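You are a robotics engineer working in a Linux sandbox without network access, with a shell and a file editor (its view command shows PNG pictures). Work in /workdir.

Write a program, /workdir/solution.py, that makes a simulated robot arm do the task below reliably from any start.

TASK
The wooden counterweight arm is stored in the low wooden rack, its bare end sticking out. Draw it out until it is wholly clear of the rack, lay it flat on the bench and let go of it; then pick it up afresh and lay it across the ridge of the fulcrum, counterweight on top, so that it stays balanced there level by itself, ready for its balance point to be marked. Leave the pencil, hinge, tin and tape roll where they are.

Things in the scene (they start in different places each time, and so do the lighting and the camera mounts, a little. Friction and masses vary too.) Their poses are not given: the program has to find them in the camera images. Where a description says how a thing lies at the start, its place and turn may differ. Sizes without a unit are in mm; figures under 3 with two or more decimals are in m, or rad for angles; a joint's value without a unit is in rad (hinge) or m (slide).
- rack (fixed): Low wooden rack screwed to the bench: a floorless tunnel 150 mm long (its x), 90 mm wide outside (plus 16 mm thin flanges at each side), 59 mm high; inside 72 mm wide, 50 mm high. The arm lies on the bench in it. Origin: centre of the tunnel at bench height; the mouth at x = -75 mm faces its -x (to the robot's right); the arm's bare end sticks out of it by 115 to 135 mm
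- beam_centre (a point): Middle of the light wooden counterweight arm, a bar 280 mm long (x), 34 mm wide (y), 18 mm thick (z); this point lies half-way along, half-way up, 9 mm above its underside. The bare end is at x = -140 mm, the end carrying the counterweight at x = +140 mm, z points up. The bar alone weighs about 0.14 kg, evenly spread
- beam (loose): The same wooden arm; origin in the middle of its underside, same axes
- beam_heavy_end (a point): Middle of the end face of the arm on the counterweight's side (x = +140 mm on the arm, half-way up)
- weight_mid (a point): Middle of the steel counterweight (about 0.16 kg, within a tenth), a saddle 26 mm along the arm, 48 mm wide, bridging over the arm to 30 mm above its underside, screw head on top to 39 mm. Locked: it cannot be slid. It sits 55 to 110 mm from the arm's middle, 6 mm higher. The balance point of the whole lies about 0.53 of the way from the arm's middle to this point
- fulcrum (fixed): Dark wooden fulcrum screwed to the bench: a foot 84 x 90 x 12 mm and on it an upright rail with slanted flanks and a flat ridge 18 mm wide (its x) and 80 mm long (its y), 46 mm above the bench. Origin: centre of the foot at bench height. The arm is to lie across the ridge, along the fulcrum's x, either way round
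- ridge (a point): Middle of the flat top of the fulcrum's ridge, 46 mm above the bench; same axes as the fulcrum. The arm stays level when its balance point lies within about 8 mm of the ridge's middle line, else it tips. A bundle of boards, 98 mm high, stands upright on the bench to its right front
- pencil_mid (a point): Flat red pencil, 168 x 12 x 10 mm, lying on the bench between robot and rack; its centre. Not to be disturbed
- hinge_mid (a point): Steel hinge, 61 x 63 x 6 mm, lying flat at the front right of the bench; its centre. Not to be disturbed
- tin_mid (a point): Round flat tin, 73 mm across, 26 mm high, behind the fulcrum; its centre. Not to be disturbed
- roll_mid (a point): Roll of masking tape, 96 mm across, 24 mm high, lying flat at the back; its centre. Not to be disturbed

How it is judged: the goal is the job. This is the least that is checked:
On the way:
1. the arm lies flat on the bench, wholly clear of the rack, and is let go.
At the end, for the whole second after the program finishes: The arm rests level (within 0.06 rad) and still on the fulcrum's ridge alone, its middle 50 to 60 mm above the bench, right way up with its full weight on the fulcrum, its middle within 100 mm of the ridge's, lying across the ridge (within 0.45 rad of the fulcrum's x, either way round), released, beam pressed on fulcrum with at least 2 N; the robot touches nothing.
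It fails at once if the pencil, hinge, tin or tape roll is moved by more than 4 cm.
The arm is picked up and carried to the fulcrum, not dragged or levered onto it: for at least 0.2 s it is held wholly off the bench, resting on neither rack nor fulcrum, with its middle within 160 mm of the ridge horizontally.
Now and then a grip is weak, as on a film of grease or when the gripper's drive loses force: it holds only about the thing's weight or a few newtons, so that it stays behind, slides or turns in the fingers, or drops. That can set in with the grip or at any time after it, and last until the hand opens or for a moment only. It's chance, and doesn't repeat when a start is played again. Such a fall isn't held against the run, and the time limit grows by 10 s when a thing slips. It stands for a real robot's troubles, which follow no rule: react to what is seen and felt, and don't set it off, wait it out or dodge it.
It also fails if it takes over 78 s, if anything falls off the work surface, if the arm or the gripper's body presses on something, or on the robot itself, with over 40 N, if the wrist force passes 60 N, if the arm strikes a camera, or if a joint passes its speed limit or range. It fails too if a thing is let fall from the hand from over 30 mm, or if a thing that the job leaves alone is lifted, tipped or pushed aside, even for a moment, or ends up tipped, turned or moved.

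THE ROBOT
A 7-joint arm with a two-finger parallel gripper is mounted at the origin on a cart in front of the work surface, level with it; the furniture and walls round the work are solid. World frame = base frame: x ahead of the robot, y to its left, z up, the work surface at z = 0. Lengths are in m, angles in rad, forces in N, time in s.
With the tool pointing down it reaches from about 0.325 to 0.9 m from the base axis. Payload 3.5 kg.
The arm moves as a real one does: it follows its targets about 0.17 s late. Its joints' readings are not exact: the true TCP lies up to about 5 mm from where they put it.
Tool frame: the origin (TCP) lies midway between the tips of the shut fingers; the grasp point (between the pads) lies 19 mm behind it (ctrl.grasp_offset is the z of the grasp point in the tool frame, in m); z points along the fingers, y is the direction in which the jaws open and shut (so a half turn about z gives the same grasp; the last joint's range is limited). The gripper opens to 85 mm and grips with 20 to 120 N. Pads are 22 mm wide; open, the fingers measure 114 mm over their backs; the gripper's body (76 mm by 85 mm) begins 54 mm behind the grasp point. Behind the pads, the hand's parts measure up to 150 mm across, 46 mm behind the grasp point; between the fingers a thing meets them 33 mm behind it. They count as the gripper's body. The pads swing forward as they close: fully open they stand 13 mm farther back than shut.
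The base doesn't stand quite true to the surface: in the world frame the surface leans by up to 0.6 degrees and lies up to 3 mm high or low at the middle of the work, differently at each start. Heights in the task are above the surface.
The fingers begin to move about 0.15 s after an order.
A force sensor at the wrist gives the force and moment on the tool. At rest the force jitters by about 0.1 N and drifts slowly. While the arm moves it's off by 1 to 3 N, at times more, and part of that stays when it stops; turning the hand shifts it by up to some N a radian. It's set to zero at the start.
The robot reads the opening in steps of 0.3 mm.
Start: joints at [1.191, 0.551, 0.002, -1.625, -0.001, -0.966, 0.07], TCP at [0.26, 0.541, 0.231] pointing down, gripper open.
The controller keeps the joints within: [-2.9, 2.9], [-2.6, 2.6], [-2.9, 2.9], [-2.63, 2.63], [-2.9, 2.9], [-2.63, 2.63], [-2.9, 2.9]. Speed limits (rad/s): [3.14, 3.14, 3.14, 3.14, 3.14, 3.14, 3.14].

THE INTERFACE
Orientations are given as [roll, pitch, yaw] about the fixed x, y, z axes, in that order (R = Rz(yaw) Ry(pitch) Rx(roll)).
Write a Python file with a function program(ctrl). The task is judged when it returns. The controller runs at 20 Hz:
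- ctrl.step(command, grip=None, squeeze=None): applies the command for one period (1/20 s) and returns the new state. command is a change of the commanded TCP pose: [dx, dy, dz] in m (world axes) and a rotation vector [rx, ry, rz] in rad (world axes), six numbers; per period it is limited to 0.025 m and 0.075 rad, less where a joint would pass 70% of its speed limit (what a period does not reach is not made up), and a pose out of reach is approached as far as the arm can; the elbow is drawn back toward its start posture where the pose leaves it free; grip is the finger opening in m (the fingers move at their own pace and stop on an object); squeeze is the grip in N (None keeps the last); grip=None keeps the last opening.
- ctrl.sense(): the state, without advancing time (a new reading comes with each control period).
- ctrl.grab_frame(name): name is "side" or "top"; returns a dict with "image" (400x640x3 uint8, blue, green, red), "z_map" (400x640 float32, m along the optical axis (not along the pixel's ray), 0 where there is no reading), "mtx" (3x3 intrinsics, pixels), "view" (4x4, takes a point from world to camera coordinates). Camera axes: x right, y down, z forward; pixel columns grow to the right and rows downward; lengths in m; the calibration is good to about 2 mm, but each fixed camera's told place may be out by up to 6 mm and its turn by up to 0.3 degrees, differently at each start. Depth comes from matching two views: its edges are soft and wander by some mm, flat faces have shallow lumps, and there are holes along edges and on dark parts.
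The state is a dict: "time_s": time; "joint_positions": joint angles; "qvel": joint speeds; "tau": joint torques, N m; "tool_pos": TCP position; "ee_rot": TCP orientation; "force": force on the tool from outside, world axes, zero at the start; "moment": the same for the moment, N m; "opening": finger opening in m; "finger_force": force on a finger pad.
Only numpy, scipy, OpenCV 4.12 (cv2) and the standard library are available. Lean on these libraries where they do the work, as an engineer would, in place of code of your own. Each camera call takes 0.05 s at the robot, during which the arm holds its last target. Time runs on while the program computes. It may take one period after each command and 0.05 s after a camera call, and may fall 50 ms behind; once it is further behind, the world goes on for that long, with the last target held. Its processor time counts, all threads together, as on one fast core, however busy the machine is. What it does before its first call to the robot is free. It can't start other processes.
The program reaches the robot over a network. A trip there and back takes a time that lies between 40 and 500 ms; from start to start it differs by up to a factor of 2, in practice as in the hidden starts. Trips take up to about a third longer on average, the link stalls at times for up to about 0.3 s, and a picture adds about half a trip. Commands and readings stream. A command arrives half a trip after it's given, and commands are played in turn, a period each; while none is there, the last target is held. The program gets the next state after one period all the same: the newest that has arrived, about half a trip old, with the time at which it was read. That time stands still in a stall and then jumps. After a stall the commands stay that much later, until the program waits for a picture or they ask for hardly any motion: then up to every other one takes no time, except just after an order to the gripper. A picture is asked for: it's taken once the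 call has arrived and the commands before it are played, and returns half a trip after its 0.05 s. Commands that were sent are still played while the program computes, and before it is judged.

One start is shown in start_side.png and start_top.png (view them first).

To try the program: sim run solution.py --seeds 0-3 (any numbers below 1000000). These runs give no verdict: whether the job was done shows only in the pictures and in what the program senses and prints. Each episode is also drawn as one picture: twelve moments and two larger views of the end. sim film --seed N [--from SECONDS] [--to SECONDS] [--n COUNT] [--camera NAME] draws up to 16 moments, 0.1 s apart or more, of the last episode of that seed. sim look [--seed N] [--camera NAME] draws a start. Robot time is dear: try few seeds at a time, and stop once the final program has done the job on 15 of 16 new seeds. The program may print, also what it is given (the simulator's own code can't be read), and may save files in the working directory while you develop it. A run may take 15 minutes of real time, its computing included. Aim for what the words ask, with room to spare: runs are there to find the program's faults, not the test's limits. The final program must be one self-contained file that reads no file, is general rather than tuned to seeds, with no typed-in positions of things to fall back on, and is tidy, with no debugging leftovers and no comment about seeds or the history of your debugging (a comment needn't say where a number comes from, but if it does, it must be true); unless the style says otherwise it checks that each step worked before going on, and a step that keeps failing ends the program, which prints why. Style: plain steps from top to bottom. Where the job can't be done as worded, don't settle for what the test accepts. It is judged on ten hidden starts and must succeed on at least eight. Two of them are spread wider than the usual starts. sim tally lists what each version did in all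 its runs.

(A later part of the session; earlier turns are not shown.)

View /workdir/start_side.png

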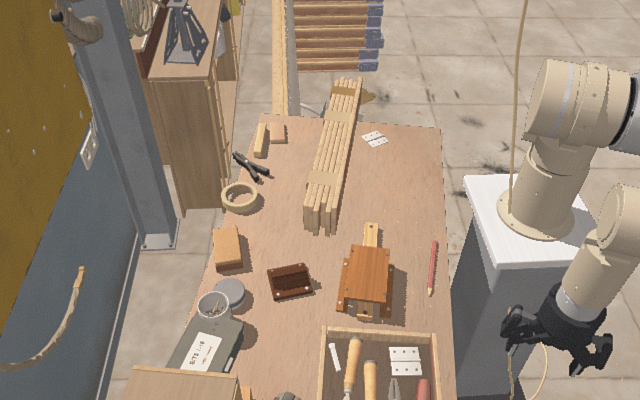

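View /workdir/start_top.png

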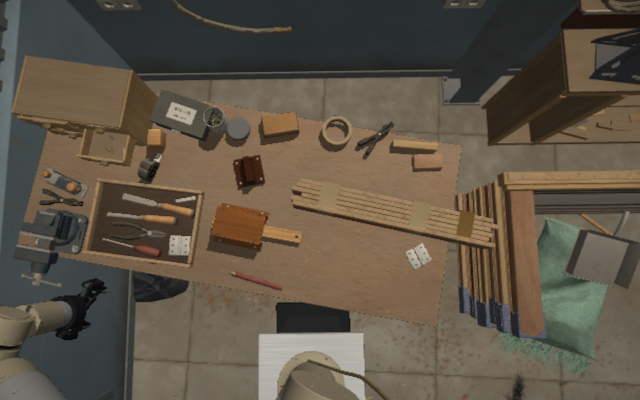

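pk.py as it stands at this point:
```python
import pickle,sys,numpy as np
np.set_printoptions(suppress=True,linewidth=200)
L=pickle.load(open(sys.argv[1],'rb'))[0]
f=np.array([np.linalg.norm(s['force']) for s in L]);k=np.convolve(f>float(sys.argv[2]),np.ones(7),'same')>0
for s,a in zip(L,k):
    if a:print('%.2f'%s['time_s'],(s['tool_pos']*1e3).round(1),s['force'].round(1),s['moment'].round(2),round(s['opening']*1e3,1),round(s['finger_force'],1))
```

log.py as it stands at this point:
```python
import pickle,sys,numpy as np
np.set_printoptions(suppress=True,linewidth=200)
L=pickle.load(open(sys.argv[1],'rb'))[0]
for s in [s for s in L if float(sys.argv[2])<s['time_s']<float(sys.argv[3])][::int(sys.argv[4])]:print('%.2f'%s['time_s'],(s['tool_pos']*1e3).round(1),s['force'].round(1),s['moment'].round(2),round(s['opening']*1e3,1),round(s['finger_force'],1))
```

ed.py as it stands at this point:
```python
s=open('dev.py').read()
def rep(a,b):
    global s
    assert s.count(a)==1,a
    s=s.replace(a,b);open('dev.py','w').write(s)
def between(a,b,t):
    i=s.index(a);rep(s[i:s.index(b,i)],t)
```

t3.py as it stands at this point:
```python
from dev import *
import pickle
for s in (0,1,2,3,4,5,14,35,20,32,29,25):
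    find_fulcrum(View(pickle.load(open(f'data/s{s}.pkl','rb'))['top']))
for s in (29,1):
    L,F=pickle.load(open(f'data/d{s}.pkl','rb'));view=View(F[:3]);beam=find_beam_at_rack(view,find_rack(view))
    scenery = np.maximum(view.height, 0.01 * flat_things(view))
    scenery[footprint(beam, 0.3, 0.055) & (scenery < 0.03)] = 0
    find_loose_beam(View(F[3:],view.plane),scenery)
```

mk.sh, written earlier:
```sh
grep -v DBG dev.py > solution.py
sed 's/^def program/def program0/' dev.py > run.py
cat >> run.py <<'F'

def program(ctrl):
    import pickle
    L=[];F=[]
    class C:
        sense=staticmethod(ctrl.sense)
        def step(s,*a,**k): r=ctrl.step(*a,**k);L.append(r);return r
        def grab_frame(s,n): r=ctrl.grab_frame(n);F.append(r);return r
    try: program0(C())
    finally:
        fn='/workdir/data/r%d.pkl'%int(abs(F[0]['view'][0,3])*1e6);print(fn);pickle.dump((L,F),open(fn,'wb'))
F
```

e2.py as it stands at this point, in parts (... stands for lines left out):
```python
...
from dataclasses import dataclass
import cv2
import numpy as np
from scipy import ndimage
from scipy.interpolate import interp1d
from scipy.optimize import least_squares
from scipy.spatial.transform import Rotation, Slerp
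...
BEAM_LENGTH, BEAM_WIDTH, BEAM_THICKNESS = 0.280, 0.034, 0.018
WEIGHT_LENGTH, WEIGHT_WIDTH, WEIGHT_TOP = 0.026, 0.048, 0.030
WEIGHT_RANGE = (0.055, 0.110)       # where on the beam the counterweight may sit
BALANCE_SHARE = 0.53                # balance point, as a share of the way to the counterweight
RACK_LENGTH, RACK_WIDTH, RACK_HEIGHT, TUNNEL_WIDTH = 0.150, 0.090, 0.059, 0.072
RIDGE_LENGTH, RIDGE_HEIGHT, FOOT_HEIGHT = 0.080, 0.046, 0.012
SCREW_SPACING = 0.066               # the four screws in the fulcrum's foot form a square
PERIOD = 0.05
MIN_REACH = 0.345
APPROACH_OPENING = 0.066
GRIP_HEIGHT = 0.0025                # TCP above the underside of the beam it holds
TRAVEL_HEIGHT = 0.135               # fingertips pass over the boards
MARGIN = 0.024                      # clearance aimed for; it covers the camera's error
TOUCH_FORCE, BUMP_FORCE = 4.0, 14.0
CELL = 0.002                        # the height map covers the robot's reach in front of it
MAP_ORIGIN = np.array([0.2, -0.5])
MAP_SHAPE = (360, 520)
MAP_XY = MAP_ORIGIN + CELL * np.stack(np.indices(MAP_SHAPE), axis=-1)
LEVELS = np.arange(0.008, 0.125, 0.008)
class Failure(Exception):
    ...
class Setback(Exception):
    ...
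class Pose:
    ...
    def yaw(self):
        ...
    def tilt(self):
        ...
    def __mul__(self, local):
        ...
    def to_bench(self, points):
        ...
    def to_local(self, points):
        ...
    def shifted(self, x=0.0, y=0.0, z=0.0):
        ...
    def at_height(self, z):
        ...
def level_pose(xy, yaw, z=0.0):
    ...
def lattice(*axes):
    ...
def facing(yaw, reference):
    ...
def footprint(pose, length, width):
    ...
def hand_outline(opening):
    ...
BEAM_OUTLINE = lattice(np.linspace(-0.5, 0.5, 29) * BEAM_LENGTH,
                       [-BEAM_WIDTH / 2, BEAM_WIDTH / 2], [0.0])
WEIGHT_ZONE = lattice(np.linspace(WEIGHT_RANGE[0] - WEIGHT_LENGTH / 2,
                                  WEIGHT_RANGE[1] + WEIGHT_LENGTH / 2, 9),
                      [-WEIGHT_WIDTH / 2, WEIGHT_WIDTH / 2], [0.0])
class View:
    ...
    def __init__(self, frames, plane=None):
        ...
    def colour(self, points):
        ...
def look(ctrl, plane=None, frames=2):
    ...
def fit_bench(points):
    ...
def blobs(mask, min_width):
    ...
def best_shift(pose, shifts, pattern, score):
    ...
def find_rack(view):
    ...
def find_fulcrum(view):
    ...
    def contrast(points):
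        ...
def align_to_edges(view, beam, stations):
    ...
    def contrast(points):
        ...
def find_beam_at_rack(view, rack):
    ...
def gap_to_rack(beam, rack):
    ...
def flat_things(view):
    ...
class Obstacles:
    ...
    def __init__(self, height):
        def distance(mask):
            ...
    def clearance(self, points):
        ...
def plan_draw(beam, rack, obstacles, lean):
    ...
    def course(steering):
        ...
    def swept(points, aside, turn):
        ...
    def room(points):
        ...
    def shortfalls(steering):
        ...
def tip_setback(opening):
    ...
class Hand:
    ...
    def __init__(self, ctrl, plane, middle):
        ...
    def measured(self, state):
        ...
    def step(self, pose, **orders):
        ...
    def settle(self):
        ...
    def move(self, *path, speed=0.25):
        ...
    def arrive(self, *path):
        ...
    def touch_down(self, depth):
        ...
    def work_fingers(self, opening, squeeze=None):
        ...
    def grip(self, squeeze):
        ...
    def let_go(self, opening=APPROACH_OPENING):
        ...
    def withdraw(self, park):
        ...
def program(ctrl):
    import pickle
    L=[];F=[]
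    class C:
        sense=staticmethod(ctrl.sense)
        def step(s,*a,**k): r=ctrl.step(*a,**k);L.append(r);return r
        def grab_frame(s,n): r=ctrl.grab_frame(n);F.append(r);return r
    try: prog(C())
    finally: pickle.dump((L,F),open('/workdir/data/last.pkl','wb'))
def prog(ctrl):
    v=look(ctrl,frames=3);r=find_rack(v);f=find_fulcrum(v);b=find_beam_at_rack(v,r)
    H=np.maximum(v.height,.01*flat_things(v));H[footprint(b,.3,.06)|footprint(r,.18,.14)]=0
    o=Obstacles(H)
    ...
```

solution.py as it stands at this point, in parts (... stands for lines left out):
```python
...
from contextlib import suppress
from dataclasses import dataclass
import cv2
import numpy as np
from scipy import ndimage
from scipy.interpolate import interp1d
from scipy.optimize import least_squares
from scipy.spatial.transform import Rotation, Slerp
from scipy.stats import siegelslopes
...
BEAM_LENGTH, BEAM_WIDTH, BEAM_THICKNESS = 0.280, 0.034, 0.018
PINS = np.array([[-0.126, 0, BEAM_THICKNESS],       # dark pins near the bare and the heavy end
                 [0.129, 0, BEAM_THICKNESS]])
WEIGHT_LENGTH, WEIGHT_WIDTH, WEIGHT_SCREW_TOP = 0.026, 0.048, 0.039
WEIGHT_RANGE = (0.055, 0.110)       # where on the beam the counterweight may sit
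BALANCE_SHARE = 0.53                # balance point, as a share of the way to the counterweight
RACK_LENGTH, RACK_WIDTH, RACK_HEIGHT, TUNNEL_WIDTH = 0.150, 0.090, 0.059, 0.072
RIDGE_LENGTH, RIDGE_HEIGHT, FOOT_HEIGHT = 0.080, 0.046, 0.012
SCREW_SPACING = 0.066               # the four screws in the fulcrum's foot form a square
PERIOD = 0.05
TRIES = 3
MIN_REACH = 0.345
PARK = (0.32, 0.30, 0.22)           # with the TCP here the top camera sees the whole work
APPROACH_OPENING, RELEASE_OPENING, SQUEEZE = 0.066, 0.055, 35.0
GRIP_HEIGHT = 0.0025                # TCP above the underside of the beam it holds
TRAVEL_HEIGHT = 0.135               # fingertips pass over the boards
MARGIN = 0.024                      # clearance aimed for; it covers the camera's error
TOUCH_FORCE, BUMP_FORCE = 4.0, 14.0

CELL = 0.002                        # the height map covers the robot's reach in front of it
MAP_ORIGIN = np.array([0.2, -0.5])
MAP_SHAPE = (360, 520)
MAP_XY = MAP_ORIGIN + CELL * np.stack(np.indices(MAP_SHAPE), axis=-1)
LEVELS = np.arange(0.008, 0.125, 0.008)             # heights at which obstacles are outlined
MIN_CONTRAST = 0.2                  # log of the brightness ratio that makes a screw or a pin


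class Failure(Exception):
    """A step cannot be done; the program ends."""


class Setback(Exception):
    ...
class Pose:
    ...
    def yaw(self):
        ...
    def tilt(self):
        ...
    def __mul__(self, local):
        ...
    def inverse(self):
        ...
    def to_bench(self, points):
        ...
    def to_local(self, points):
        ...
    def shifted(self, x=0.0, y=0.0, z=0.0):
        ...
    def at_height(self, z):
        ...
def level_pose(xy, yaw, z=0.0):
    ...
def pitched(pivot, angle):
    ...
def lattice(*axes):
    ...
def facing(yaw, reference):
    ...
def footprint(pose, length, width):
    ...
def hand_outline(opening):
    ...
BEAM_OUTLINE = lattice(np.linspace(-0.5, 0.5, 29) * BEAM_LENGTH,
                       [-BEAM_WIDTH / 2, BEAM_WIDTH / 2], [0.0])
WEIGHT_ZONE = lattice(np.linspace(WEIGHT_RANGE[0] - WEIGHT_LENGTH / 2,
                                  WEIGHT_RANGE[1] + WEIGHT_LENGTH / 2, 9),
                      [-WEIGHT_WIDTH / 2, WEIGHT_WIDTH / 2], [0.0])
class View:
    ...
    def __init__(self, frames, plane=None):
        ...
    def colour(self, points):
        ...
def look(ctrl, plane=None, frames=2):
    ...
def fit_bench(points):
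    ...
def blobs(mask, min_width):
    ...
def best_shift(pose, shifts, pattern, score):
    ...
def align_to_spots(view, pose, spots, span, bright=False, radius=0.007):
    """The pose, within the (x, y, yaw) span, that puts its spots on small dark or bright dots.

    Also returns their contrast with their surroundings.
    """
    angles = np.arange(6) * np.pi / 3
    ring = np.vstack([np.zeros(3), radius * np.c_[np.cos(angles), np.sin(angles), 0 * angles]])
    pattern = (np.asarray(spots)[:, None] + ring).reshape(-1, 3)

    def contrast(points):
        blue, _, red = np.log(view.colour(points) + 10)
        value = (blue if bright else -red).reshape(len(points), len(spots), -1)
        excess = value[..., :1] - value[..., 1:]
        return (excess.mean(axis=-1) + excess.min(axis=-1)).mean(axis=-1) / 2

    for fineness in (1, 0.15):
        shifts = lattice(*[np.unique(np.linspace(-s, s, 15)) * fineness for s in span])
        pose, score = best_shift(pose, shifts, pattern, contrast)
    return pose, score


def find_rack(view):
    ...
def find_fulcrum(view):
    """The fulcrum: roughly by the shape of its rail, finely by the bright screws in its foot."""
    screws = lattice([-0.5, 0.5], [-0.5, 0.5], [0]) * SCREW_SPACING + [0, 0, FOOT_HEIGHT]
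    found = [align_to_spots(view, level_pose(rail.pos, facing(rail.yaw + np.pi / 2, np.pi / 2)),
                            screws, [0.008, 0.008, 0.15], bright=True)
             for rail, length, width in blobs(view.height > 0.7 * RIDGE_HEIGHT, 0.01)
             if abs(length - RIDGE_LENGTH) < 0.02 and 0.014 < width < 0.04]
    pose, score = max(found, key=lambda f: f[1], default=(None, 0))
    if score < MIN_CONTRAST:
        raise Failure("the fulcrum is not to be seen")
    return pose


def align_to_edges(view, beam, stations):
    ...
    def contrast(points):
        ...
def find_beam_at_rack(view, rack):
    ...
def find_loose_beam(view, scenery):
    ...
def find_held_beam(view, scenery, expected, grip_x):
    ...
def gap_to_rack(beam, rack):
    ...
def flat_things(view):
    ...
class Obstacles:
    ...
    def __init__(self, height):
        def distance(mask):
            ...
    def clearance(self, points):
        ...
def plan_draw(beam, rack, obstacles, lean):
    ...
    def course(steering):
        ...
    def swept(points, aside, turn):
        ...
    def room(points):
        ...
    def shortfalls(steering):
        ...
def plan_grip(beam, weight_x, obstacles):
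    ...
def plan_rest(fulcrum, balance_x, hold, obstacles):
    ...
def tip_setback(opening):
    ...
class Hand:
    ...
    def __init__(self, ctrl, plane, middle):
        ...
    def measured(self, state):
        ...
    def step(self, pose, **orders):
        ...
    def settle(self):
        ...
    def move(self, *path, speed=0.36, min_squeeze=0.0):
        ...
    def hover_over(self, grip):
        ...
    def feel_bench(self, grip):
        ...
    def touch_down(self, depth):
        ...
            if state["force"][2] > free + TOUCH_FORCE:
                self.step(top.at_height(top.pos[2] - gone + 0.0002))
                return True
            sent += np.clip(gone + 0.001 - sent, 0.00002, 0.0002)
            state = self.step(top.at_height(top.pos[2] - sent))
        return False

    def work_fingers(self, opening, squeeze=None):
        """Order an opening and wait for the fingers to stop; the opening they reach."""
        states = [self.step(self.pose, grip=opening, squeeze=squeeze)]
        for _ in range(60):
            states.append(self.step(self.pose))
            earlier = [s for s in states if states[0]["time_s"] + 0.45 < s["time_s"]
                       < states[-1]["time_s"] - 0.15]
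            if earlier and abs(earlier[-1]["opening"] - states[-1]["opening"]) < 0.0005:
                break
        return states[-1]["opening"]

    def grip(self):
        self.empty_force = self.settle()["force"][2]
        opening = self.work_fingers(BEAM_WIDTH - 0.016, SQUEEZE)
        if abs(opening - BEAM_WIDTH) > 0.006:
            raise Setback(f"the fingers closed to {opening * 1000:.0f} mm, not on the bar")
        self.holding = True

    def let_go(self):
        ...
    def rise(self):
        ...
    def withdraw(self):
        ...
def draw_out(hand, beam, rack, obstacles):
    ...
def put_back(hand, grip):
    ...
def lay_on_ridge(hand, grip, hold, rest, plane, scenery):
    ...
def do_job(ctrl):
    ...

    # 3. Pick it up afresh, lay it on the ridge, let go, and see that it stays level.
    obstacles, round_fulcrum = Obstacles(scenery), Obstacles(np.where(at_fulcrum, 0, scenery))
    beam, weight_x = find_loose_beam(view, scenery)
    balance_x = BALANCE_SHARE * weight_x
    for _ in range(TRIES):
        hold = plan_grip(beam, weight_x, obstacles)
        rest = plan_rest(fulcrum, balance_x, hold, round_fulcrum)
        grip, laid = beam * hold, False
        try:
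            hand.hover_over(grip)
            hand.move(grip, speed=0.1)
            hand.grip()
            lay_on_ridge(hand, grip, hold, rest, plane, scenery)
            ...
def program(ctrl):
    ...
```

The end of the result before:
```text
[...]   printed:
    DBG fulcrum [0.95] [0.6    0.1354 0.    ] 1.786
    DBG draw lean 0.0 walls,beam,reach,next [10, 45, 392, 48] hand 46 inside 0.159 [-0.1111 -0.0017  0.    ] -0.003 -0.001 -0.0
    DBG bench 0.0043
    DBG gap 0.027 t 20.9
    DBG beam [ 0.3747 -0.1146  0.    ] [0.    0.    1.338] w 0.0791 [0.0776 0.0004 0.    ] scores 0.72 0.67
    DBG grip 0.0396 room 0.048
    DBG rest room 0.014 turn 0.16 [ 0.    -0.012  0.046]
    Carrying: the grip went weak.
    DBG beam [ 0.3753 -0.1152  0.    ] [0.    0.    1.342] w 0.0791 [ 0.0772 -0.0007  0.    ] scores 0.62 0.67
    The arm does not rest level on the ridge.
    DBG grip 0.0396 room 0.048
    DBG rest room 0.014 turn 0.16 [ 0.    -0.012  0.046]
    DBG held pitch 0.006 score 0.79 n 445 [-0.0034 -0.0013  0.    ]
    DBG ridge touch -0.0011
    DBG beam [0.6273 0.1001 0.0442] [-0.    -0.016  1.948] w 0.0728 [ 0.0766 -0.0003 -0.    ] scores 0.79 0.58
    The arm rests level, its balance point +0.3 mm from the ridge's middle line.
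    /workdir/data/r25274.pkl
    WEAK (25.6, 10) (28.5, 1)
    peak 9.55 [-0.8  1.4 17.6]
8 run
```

```bash
cd /workdir; python3 pk.py data/r28552.pkl 25; echo; python3 log.py data/r19685.pkl 25.2 28.5 2; echo;python3 log.py data/r25274.pkl 25 30 2
```

```text
24.48 [434.2  55.5   4.7] [-0.2 -0.2 -0.1] [-0.01  0.02  0.  ] 54.0 0.0
24.53 [434.1  55.5   4.6] [-0.2 -0.5  0.1] [-0.02  0.01 -0.  ] 46.5 0.0
24.58 [434.1  55.5   4.6] [-0.1 -0.   0. ] [-0.02  0.01  0.  ] 39.1 0.0
24.62 [433.7  55.5   4.6] [-1.9  6.9 45.5] [ 1.78  0.53 -0.04] 33.2 33.5
24.68 [434.4  55.6   4.7] [ 0.1  2.1 23.3] [ 0.38  0.19 -0.  ] 33.2 39.2
24.73 [434.3  55.6   4.8] [1.  1.6 4.3] [ 0.3  -0.13 -0.01] 33.0 36.8
24.78 [434.2  55.5   4.7] [-0.1  0.5  7.1] [ 0.14  0.17 -0.  ] 33.0 37.1

25.22 [409.4   6.    4.4] [0.  0.2 8.2] [0.1  0.02 0.01] 33.2 37.1
25.32 [409.4   6.    4.4] [-0.   0.1  7.9] [0.05 0.02 0.01] 33.2 37.1
25.43 [409.3   6.1   4.2] [ 0.8  0.  -0.9] [-0.   -0.14 -0.01] 33.2 36.4
25.52 [408.    5.9   5.3] [ 0.3 -0.1 -2.7] [ 0.02 -0.04  0.02] 33.5 19.8
25.62 [408.    5.7  10.5] [-1.2  0.4 -1.5] [-0.    0.01  0.03] 33.5 16.1
25.73 [408.3   5.7  19.9] [ 0.7 -0.1 -1.1] [ 0.01  0.02 -0.01] 31.0 0.0
25.82 [409.7   5.8  31.1] [-0.1 -1.3  0.8] [-0.    0.03 -0.02] 18.3 0.0
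25.90 [411.3   6.   35.9] [ 0.4 -0.1  0.9] [ 0.   -0.01 -0.01] 18.0 0.0
26.02 [409.4   5.6  33.3] [-0.3 -0.2  0.1] [ 0.01  0.03 -0.01] 18.6 0.0
26.12 [409.    5.7  31.6] [ 0.2 -0.3 -0.3] [ 0.02  0.   -0.01] 31.3 0.0
26.22 [409.1   5.7  31.3] [-0.1  0.1  0.7] [ 0.02 -0.01 -0.  ] 46.3 0.0
26.26 [409.1   5.7  31.4] [ 0.2 -0.2  0.2] [0.01 0.01 0.  ] 52.4 0.0
26.43 [409.2   5.7  31.3] [-0.1 -0.1  0.1] [ 0.01  0.01 -0.  ] 55.1 0.0
26.52 [409.2   5.7  31.3] [ 0.1 -0.1  0.3] [ 0.02 -0.   -0.01] 55.1 0.0
26.62 [409.1   5.7  31.3] [ 0.3 -0.1  0.3] [ 0.  0. -0.] 55.1 0.0
26.73 [409.2   5.8  31.4] [ 0.1 -0.   0.3] [ 0.02  0.   -0.01] 55.1 0.0
26.82 [409.3   5.9  31.9] [ 0.5 -0.2 -0.4] [-0.   -0.01 -0.  ] 55.1 0.0
26.92 [408.    6.1  34.9] [-0.5 -0.3 -1.3] [ 0.01  0.03 -0.  ] 55.1 0.0
27.02 [408.    5.7  43.6] [-0.3  0.9  0. ] [0.01 0.01 0.01] 55.1 0.0
27.12 [408.6   5.8  57.1] [ 0.8 -0.1  0.4] [ 0.01 -0.01  0.  ] 55.1 0.0
27.23 [408.9   5.9  73.7] [-0.4  0.7  0.3] [0.01 0.02 0.01] 55.1 0.0
27.32 [409.2   6.   90.1] [1.  1.  0.1] [ 0.    0.   -0.01] 55.1 0.0
27.43 [409.4   6.1 108.8] [ 0.5 -0.1 -0.5] [0.02 0.   0.01] 55.1 0.0
27.52 [409.6   6.1 123.1] [0.1 0.8 1. ] [ 0.  0. -0.] 55.1 0.0
27.54 [409.6   6.1 125. ] [0.4 0.7 0.2] [0.01 0.   0.01] 55.1 0.0
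27.54 [409.6   6.1 125. ] [0.4 0.7 0.2] [0.01 0.   0.01] 55.1 0.0
27.82 [408.4   7.2 136.5] [-0.5 -0.1 -0.2] [ 0.03  0.01 -0.  ] 55.1 0.0
27.92 [407.9   7.9 136.7] [ 0.1 -1.6 -0.2] [-0.08 -0.01 -0.01] 55.1 0.0
28.02 [405.4  18.1 139.6] [ 1.3 -2.7  0.5] [-0.09 -0.03 -0.01] 55.1 0.0
28.12 [400.   36.3 145. ] [ 1.2 -2.  -0.9] [-0.07 -0.02 -0.  ] 55.1 0.0
28.22 [391.8  65.1 153.6] [ 0.5 -1.  -1.2] [-0.04 -0.01 -0.01] 55.1 0.0
28.32 [379.7 103.9 164.9] [-0.2 -1.  -1.4] [-0.03  0.   -0.01] 55.1 0.0
28.43 [368.  143.7 176.8] [-1.   1.5  0.3] [ 0.01  0.02 -0.01] 55.1 0.0

25.01 [384.3 -76.6   5.7] [-0.5 -0.2 -0.1] [-0.    0.01 -0.01] 60.1 0.0
25.12 [384.2 -76.6   5.6] [-0.2 -0.1  0. ] [ 0.    0.01 -0.01] 44.0 0.0
25.21 [384.  -76.5   5.8] [-3.3  0.4 -1.9] [0.07 0.24 0.  ] 33.2 35.9
25.31 [384.3 -76.6   5.7] [0.3 0.6 8.1] [ 0.25 -0.07  0.01] 33.2 37.3
25.41 [384.3 -76.6   5.6] [ 0.4 -0.6  3.9] [-0.03 -0.02 -0.05] 33.2 36.9
25.52 [384.2 -76.5   5.5] [ 0.3 -0.8  1.1] [-0.06 -0.01 -0.04] 33.8 11.0
25.60 [384.2 -76.5   5.4] [ 0.3 -0.9  0.8] [-0.07  0.01 -0.03] 33.8 9.9
25.70 [384.2 -76.5   5.5] [ 0.1 -0.2 -0.3] [ 0.01 -0.05 -0.03] 33.8 9.8
25.82 [383.9 -76.6   5.5] [ 0.1  0.1 -0.7] [ 0.07 -0.03 -0.01] 33.8 9.6
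25.90 [383.8 -76.7   5.6] [ 0.1  0.  -1. ] [ 0.07 -0.02 -0.01] 33.8 9.5
26.02 [383.8 -76.7   5.7] [-0.1  0.  -1.1] [ 0.01  0.03 -0.  ] 33.8 9.5
26.12 [383.8 -76.7   5.8] [-0.4 -0.4 -1.2] [-0.    0.08 -0.01] 33.8 9.5
26.22 [383.8 -76.7   5.9] [-0.6 -0.1 -1.2] [-0.01  0.12 -0.  ] 33.8 9.4
26.27 [383.8 -76.7   5.9] [-0.7 -0.5 -0.6] [-0.01  0.15 -0.02] 33.8 9.5
26.27 [383.8 -76.7   5.9] [-0.7 -0.5 -0.6] [-0.01  0.15 -0.02] 33.8 9.5
26.52 [384.  -76.7   5.6] [-0.8 -0.   1.1] [ 0.08  0.2  -0.02] 33.8 10.0
26.62 [384.  -76.7   5.4] [-0.8 -0.1  0.8] [ 0.08  0.22 -0.01] 33.8 10.1
26.72 [383.9 -76.7   5.3] [-0.9 -0.1  1. ] [ 0.06  0.26 -0.01] 33.8 10.1
26.81 [384.  -76.8   5.1] [-0.7  0.   0.8] [ 0.06  0.23 -0.02] 33.8 10.2
26.92 [384.1 -76.8   4.9] [-0.9 -0.1  1.1] [ 0.06  0.24 -0.02] 33.8 10.3
27.02 [384.1 -76.8   4.7] [-1.3 -0.   0.9] [ 0.07  0.22 -0.01] 33.8 10.3
27.10 [384.1 -76.8   4.5] [-1.2 -0.4  0.8] [ 0.02  0.24 -0.02] 33.8 10.4
27.22 [384.2 -76.7   4.2] [-0.8 -0.5  1.1] [ 0.    0.21 -0.03] 33.8 10.4
27.31 [384.2 -76.6   4. ] [-0.7 -0.   1. ] [ 0.03  0.21 -0.02] 33.8 9.9
27.42 [384.2 -76.6   3.8] [-1.   0.2  0.8] [ 0.07  0.21 -0.02] 33.8 9.9
27.52 [384.2 -76.7   3.6] [-0.9  0.1  1.3] [ 0.06  0.2  -0.01] 33.8 9.9
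27.61 [384.2 -76.7   3.4] [-0.9  0.2  1. ] [ 0.05  0.2  -0.02] 33.8 9.9
27.72 [384.2 -76.7   3.1] [-0.9 -0.1  1. ] [ 0.06  0.19 -0.03] 33.8 9.9
27.82 [384.2 -76.7   2.9] [-0.6 -0.1  1.2] [ 0.05  0.19 -0.02] 33.8 9.9
27.92 [384.2 -76.7   2.7] [-0.6 -0.3  0.9] [ 0.05  0.18 -0.03] 33.8 9.9
27.93 [384.2 -76.7   2.6] [-0.3 -0.1  0.9] [ 0.04  0.17 -0.02] 33.8 9.9
27.93 [384.2 -76.7   2.6] [-0.3 -0.1  0.9] [ 0.04  0.17 -0.02] 33.8 9.9
28.21 [384.2 -76.7   2.3] [-0.9  0.3  4.8] [ 0.15  0.28 -0.01] 33.8 10.1
28.30 [384.2 -76.7   2.2] [-0.9  0.   5.7] [ 0.16  0.31 -0.03] 33.8 10.0
28.42 [384.2 -76.7   2.2] [-0.6  0.3  7.5] [ 0.17  0.34 -0.01] 33.8 10.0
28.52 [384.3 -76.7   2.2] [-1.1  0.1  2.8] [ 0.04  0.18 -0.01] 34.3 1.4
28.62 [384.7 -76.7   2.1] [-0.3  0.  -0.1] [ 0.01  0.02 -0.01] 48.5 0.0
28.72 [384.6 -76.6   2.2] [-0.2  0.  -0.4] [ 0.01  0.01 -0.  ] 54.8 0.0
28.82 [384.6 -76.6   2.4] [-0.  -0.2 -0.1] [ 0.    0.   -0.01] 55.1 0.0
28.91 [384.6 -76.5   2.5] [-0.1 -0.2  0.1] [ 0.    0.01 -0.  ] 55.1 0.0
28.99 [384.5 -76.6   2.6] [ 0.1 -0.1 -0.3] [ 0.01  0.01 -0.  ] 55.1 0.0
29.12 [384.4 -76.7   2.7] [-0.1 -0.5 -0.6] [ 0.    0.01 -0.01] 55.1 0.0
29.15 [384.2 -76.7   2.9] [ 0.1 -0.1 -0.5] [0.   0.   0.01] 55.1 0.0
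29.32 [382.9 -76.5  10.1] [-1.3 -0.  -1.4] [ 0.02  0.03 -0.01] 55.1 0.0
29.42 [384.7 -76.8  19. ] [ 1.  -0.3  0.3] [-0.01 -0.05 -0.01] 55.1 0.0
29.51 [383.4 -76.5  27.4] [ 0.2  0.8 -0.6] [ 0.01  0.04 -0.01] 55.1 0.0
29.61 [383.4 -76.5  42.8] [ 0.8 -0.4 -1.6] [-0.    0.   -0.01] 55.1 0.0
29.71 [383.9 -76.6  61.9] [-0.9 -0.7 -1.7] [ 0.01  0.01 -0.01] 55.1 0.0
29.81 [384.2 -76.5  81.8] [-0.7 -0.2  1.8] [ 0.01  0.   -0.01] 55.1 0.0
29.89 [384.3 -76.5  97.8] [-0.4  0.3 -0.4] [ 0.02  0.   -0.01] 55.1 0.0
```

```bash
cd /workdir; python3 - <<'E'
from ed import *
rep('''        opening = self.work_fingers(BEAM_WIDTH - 0.016, SQUEEZE)
''','''        for opening in np.linspace(APPROACH_OPENING, BEAM_WIDTH - 0.006, 14):   # close gently
            self.step(self.pose, grip=opening, squeeze=SQUEEZE)
        opening = self.work_fingers(BEAM_WIDTH - 0.016)
''')
rep('def work_fingers(self, opening, squeeze=None)','def work_fingers(self, opening)')
rep('grip=opening, squeeze=squeeze)','grip=opening)')
between('''    angles = np.arange(6)''','''    for fineness''','''    angles = np.arange(6) * np.pi / 3
    ring = radius * np.c_[np.cos(angles), np.sin(angles), 0 * angles]
    pattern = (np.asarray(spots)[:, None] + np.vstack([0.4 * ring, ring])).reshape(-1, 3)

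    def contrast(points):
        blue, _, red = view.colour(points) + 10
        value = np.log(blue if bright else 1 / red).reshape(len(points), len(spots), 2, -1)
        excess = value[:, :, 0].mean(axis=-1, keepdims=True) - value[:, :, 1]
        return (excess.mean(axis=-1) + excess.min(axis=-1)).mean(axis=-1) / 2

''')
rep('''    found = [align_to_spots(view, level''','''    by_boards = ndimage.maximum_filter(view.height, 13) > 1.5 * RIDGE_HEIGHT
    rails = blobs((view.height > 0.7 * RIDGE_HEIGHT) & ~by_boards, 0.01)
    found = [align_to_spots(view, level''')
rep('''[0.008, 0.008, 0.15], bright=True)
             for rail, length, width in blobs(view.height > 0.7 * RIDGE_HEIGHT, 0.01)
             if abs(length - RIDGE_LENGTH) < 0.02 and''','''[0.008, 0.014, 0.18], bright=True)
             for rail, length, width in rails
             if abs(length - RIDGE_LENGTH) < 0.025 and''')
rep('MIN_CONTRAST = 0.2 ','MIN_CONTRAST = 0.15')
E
sh mk.sh; python3 t3.py
cat > inj.sh <<'E'
# usage: inj.sh seed "condition on p (tool pos)"
python3 - "$2" <<'F'
import sys
s=open('run.py').read()
s=s.replace("        def step(s,*a,**k): r=ctrl.step(*a,**k);L.append(r);return r","""        n=0
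        def step(s,*a,**k):
            st=ctrl.sense();p=st['tool_pos']
            if s.n==0 and st['opening']<.036 and (%s): s.n=1;k['grip']=.039;print('INJECT',p,st['time_s'])
            elif 0<s.n<6:
                s.n+=1
                if s.n==6 and 'grip' not in k:k['grip']=.018
            r=ctrl.step(*a,**k);L.append(r);return r"""%sys.argv[1])
open('inject.py','w').write(s)
F
sim run inject.py --seeds $1 | grep -v "DBG \(draw\|fulc\|bench\)"
E
sh inj.sh 3 "p[2]>.12 and p[0]>.41"; sh inj.sh 4 "p[0]>.6 and p[2]<.12"; sh inj.sh 5 "p[2]>.128"
```

```text
DBG fulcrum [0.95, 0.03] [0.6215 0.1489 0.    ] 1.546
DBG fulcrum [0.86] [0.6589 0.204  0.    ] 1.813
DBG fulcrum [0.89, 0.03, 0.06] [0.6652 0.2255 0.    ] 1.776
DBG fulcrum [0.81, 0.03] [0.6141 0.1655 0.    ] 1.737
DBG fulcrum [0.83, 0.05, 0.07] [0.6519 0.1177 0.    ] 1.808
DBG fulcrum [0.78, 0.03, 0.04, 0.03] [0.6651 0.2067 0.    ] 1.863
DBG fulcrum [0.97] [0.6829 0.1012 0.    ] 1.792
DBG fulcrum [0.02, 0.67] [0.6879 0.0481 0.    ] 1.674
DBG fulcrum [0.94, 0.04, 0.01, 0.05] [0.6339 0.1514 0.    ] 1.576
DBG fulcrum [0.88, 0.06, 0.03] [0.6658 0.2712 0.    ] 1.841
DBG fulcrum [0.95, 0.04, 0.04] [0.5978 0.2033 0.    ] 1.841
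DBG fulcrum [0.78, 0.03] [0.6157 0.264  0.    ] 1.812
DBG beam [ 0.3678 -0.1187  0.    ] [0.    0.    1.208] w 0.0574 [0.0564 0.0005 0.    ] scores 0.52 0.77
DBG beam [ 0.4063 -0.0289  0.    ] [0.    0.    1.244] w 0.083 [0.0836 0.0002 0.    ] scores 0.54 0.65
seed 3: ran (35.78 s, 0.37 s of it while the program computed)
  peaks (forces smoothed over 0.04 s; joint_speed as a share of its limit): {'wrist_N': 19.9, 'joint_speed': 0.4}
  printed:
    DBG gap 0.027 t 23.4
    DBG beam [ 0.3885 -0.0406  0.    ] [0.    0.    1.363] w 0.0968 [ 0.0935 -0.0001  0.    ] scores 0.60 0.75
    DBG grip 0.0496 room 0.052
    DBG rest room 0.016 turn 0.04 [ 0.    -0.006  0.046]
    INJECT [0.41145683 0.01560316 0.1328507 ] 30.3083
    Carrying: the arm slipped out of the fingers.
    DBG beam [0.5064 0.032  0.    ] [0.   0.   1.35] w 0.088 [0.093  0.0008 0.    ] scores 0.56 0.79
    The arm does not rest level on the ridge.
    DBG grip 0.0446 room -0.007
    Stopped: there is no room for the hand where the arm lies.
    /workdir/data/r13655.pkl
    peak 19.475 [-1.3  3.1 19.9]
seed 3 drawn, picture: /workdir/pics/film_29_3.png
1 run
seed 4: ran (35.49 s, 0.43 s of it while the program computed)
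  peaks (forces smoothed over 0.04 s; joint_speed as a share of its limit): {'wrist_N': 14.01, 'joint_speed': 0.41}
  printed:
    DBG gap 0.028 t 21.1
    DBG beam [ 0.384  -0.0899  0.    ] [0.    0.    1.302] w 0.101 [ 0.1013 -0.0004  0.    ] scores 0.49 0.75
    DBG grip 0.0537 room 0.035
    DBG rest room 0.037 turn 0.00 [-0.     0.     0.046]
    INJECT [0.6524718  0.11732731 0.11876236] 29.7083
    Carrying: the arm slipped out of the fingers.
    DBG beam [0.6599 0.0627 0.0447] [-0.    -0.003  1.837] w 0.1032 [0.1012 0.0021 0.    ] scores 0.54 0.77
    The arm rests level, its balance point -1.6 mm from the ridge's middle line.
    /workdir/data/r11546.pkl
    peak 25.7583 [ 1.5  4.5 27.1]
seed 4 drawn, picture: /workdir/pics/film_30_4.png
1 run
seed 5: ran (48.58 s, 0.42 s of it while the program computed)
  peaks (forces smoothed over 0.04 s; joint_speed as a share of its limit): {'wrist_N': 14.7, 'joint_speed': 0.41}
  printed:
    DBG gap 0.024 t 20.9
    DBG beam [ 0.3778 -0.0766  0.    ] [0.    0.    1.309] w 0.0583 [0.056 0.    0.   ] scores 0.50 0.70
    DBG grip 0.018 room 0.052
    DBG rest room 0.078 turn 0.00 [0.    0.    0.046]
    INJECT [ 0.38288983 -0.05945382  0.1285622 ] 27.4083
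    Carrying: the arm slipped out of the fingers.
    DBG beam [ 0.4038 -0.0769  0.    ] [0.    0.    1.254] w 0.0543 [ 0.0554 -0.0001  0.    ] scores 0.48 0.73
    The arm does not rest level on the ridge.
    DBG grip 0.018 room 0.025
    DBG rest room 0.078 turn 0.00 [0.    0.    0.046]
    DBG held pitch 0.000 score 0.51 n 340 [-0.004  -0.0003  0.    ]
    DBG ridge touch 0.0005
    DBG beam [0.6755 0.1792 0.0437] [-0.00e+00  1.00e-03  1.86e+00] w 0.0501 [ 0.0555  0.0034 -0.    ] scores 0.52 0.82
    The arm rests level, its balance point +0.2 mm from the ridge's middle line.
    /workdir/data/r12556.pkl
    peak 25.55 [ 0.1  2.  22.5]
seed 5 drawn, picture: /workdir/pics/film_31_5.png
1 run
```

View /workdir/pics/film_29_3.png

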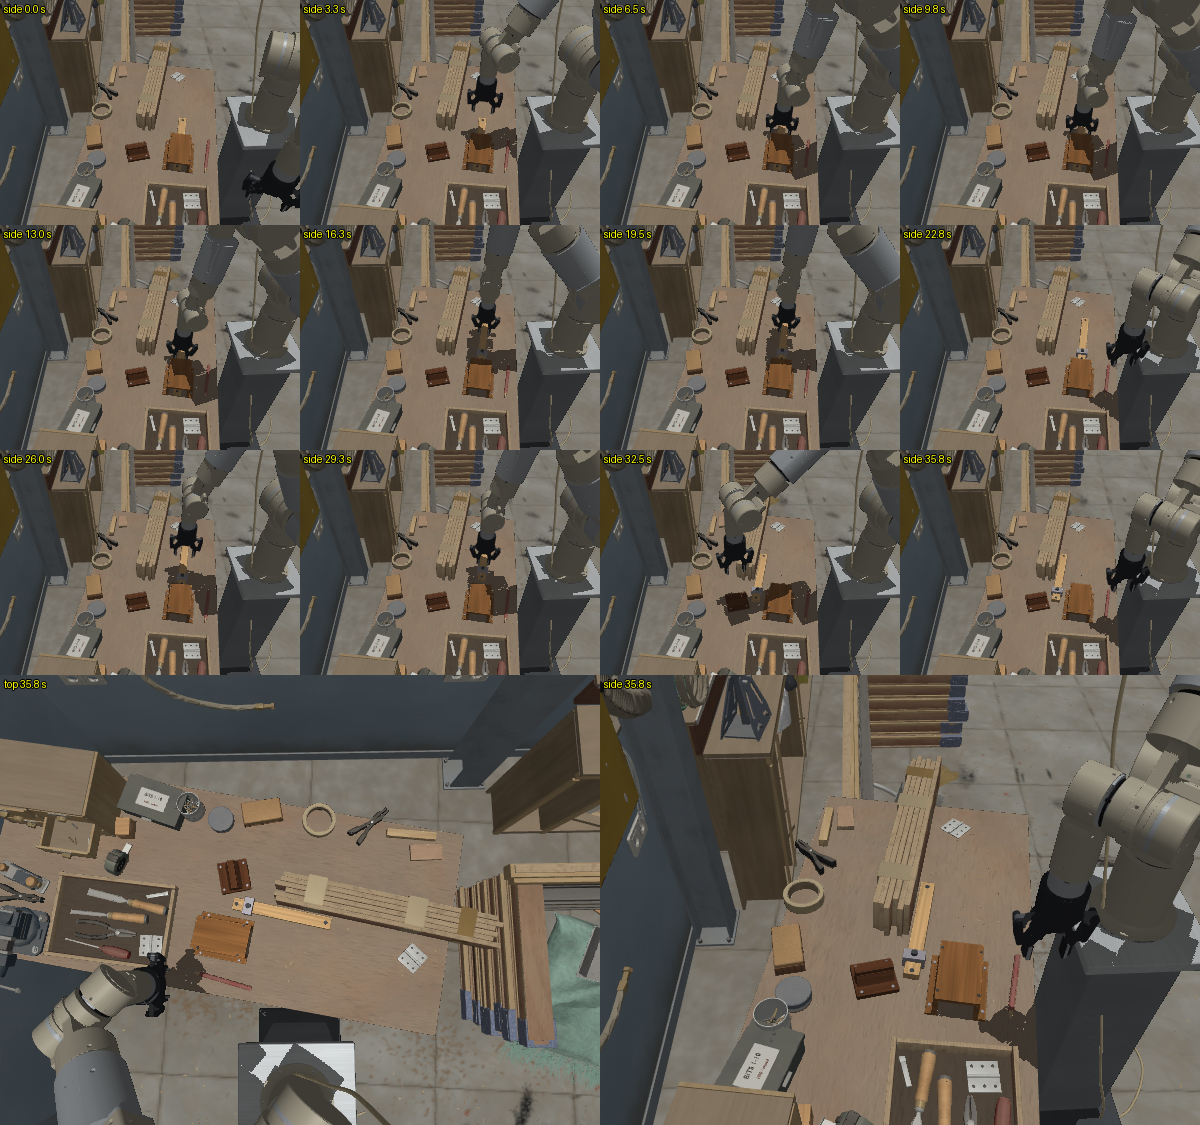

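```bash
cd /workdir; sed 's/s.n<6/s.n<22/; s/s.n==6/s.n==22/' inj.sh > inj2.sh; sh inj2.sh 6 "p[2]<.02 and st['time_s']>11.6"
for a in "7 0.013" "8 -0.013"; do set -- $a; sed "s/rest = plan_rest(fulcrum, balance_x, hold/rest = plan_rest(fulcrum, balance_x+($2)*(ctrl.sense()['time_s']<30), hold/" run.py > inject.py; sim run inject.py --seeds $1 | grep -v "DBG \(draw\|fulc\|bench\)"; done
```

```text
seed 6: ran (49.01 s, 0.44 s of it while the program computed)
  peaks (forces smoothed over 0.04 s; joint_speed as a share of its limit): {'wrist_N': 16.43, 'joint_speed': 0.37}
  printed:
    INJECT [0.44142016 0.11193162 0.00857323] 11.6583
    Drawing out: the arm slipped out of the fingers.
    DBG gap -0.154 t 18.3
    The arm is not yet clear of the rack.
    DBG gap 0.029 t 32.5
    DBG beam [ 0.4181 -0.0195  0.    ] [0.    0.    1.362] w 0.0907 [0.0894 0.0011 0.    ] scores 0.39 0.61
    DBG grip 0.0474 room 0.028
    DBG rest room 0.063 turn 0.00 [0.    0.    0.046]
    DBG held pitch 0.000 score 0.49 n 485 [-0.0022 -0.0005  0.    ]
    DBG ridge touch 0.0005
    DBG beam [0.6849 0.222  0.0455] [-0.    -0.009  1.901] w 0.0836 [0.0899 0.0037 0.    ] scores 0.20 0.77
    The arm rests level, its balance point +0.2 mm from the ridge's middle line.
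    /workdir/data/r42636.pkl
    peak 37.075 [-1.6  1.9 17.1]
seed 6 drawn, picture: /workdir/pics/film_32_6.png
1 run
seed 7: ran (51.16 s, 0.53 s of it while the program computed)
  peaks (forces smoothed over 0.04 s; joint_speed as a share of its limit): {'wrist_N': 15.86, 'joint_speed': 0.39}
  printed:
    DBG gap 0.027 t 20.9
    DBG beam [ 0.4045 -0.051   0.    ] [0.    0.    1.308] w 0.0991 [0.096  0.0011 0.    ] scores 0.55 0.76
    DBG grip 0.0509 room 0.031
    DBG rest room 0.017 turn 0.04 [ 0.    -0.006  0.046]
    DBG held pitch 0.019 score 0.64 n 494 [-0.0028 -0.0025  0.    ]
    DBG ridge touch -0.0011
    DBG beam [0.6415 0.1381 0.0329] [-0.008 -0.238  1.732] w 0.0848 [0.097  0.0022 0.    ] scores 0.56 0.79
    The arm does not rest level on the ridge.
    DBG grip 0.0509 room 0.069
    DBG rest room 0.017 turn 0.04 [ 0.    -0.006  0.046]
    DBG held pitch -0.002 score 0.59 n 516 [-0.0018 -0.0056  0.    ]
    DBG ridge touch 0.0011
    DBG beam [0.6381 0.155  0.0451] [ 0.    -0.012  1.762] w 0.0939 [0.0974 0.0023 0.    ] scores 0.61 0.84
    The arm rests level, its balance point +0.6 mm from the ridge's middle line.
    /workdir/data/r35739.pkl
    peak 16.9667 [-1.   2.8 16.5]
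seed 7 drawn, picture: /workdir/pics/film_33_7.png
1 run
seed 8: ran (56.35 s, 0.54 s of it while the program computed)
  peaks (forces smoothed over 0.04 s; joint_speed as a share of its limit): {'wrist_N': 15.74, 'joint_speed': 0.4}
  printed:
    DBG gap 0.027 t 22.8
    DBG beam [ 0.416  -0.0447  0.    ] [0.   0.   1.37] w 0.0624 [ 0.0596 -0.0004  0.    ] scores 0.51 0.69
    DBG grip 0.0216 room 0.024
    DBG rest room 0.032 turn 0.00 [0.    0.    0.046]
    DBG held pitch -0.002 score 0.54 n 362 [-0.0018 -0.0026  0.    ]
    DBG ridge touch 0.0003
    DBG beam [0.6655 0.1814 0.0388] [-0.012  0.269  1.616] w 0.0637 [0.0575 0.0016 0.    ] scores 0.50 0.93
    The arm does not rest level on the ridge.
    DBG grip 0.0216 room 0.038
    DBG rest room 0.033 turn 0.00 [0.    0.    0.046]
    DBG held pitch 0.033 score 0.55 n 318 [-0.     -0.0058  0.    ]
    DBG ridge touch -0.0009
    DBG beam [0.6652 0.1169 0.0446] [ 0.    -0.008  1.634] w 0.056 [ 0.0595  0.0016 -0.    ] scores 0.54 0.84
    The arm rests level, its balance point +0.1 mm from the ridge's middle line.
    /workdir/data/r15510.pkl
    peak 12.6583 [ 0.5  2.8 22.5]
seed 8 drawn, picture: /workdir/pics/film_34_8.png
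1 run
```

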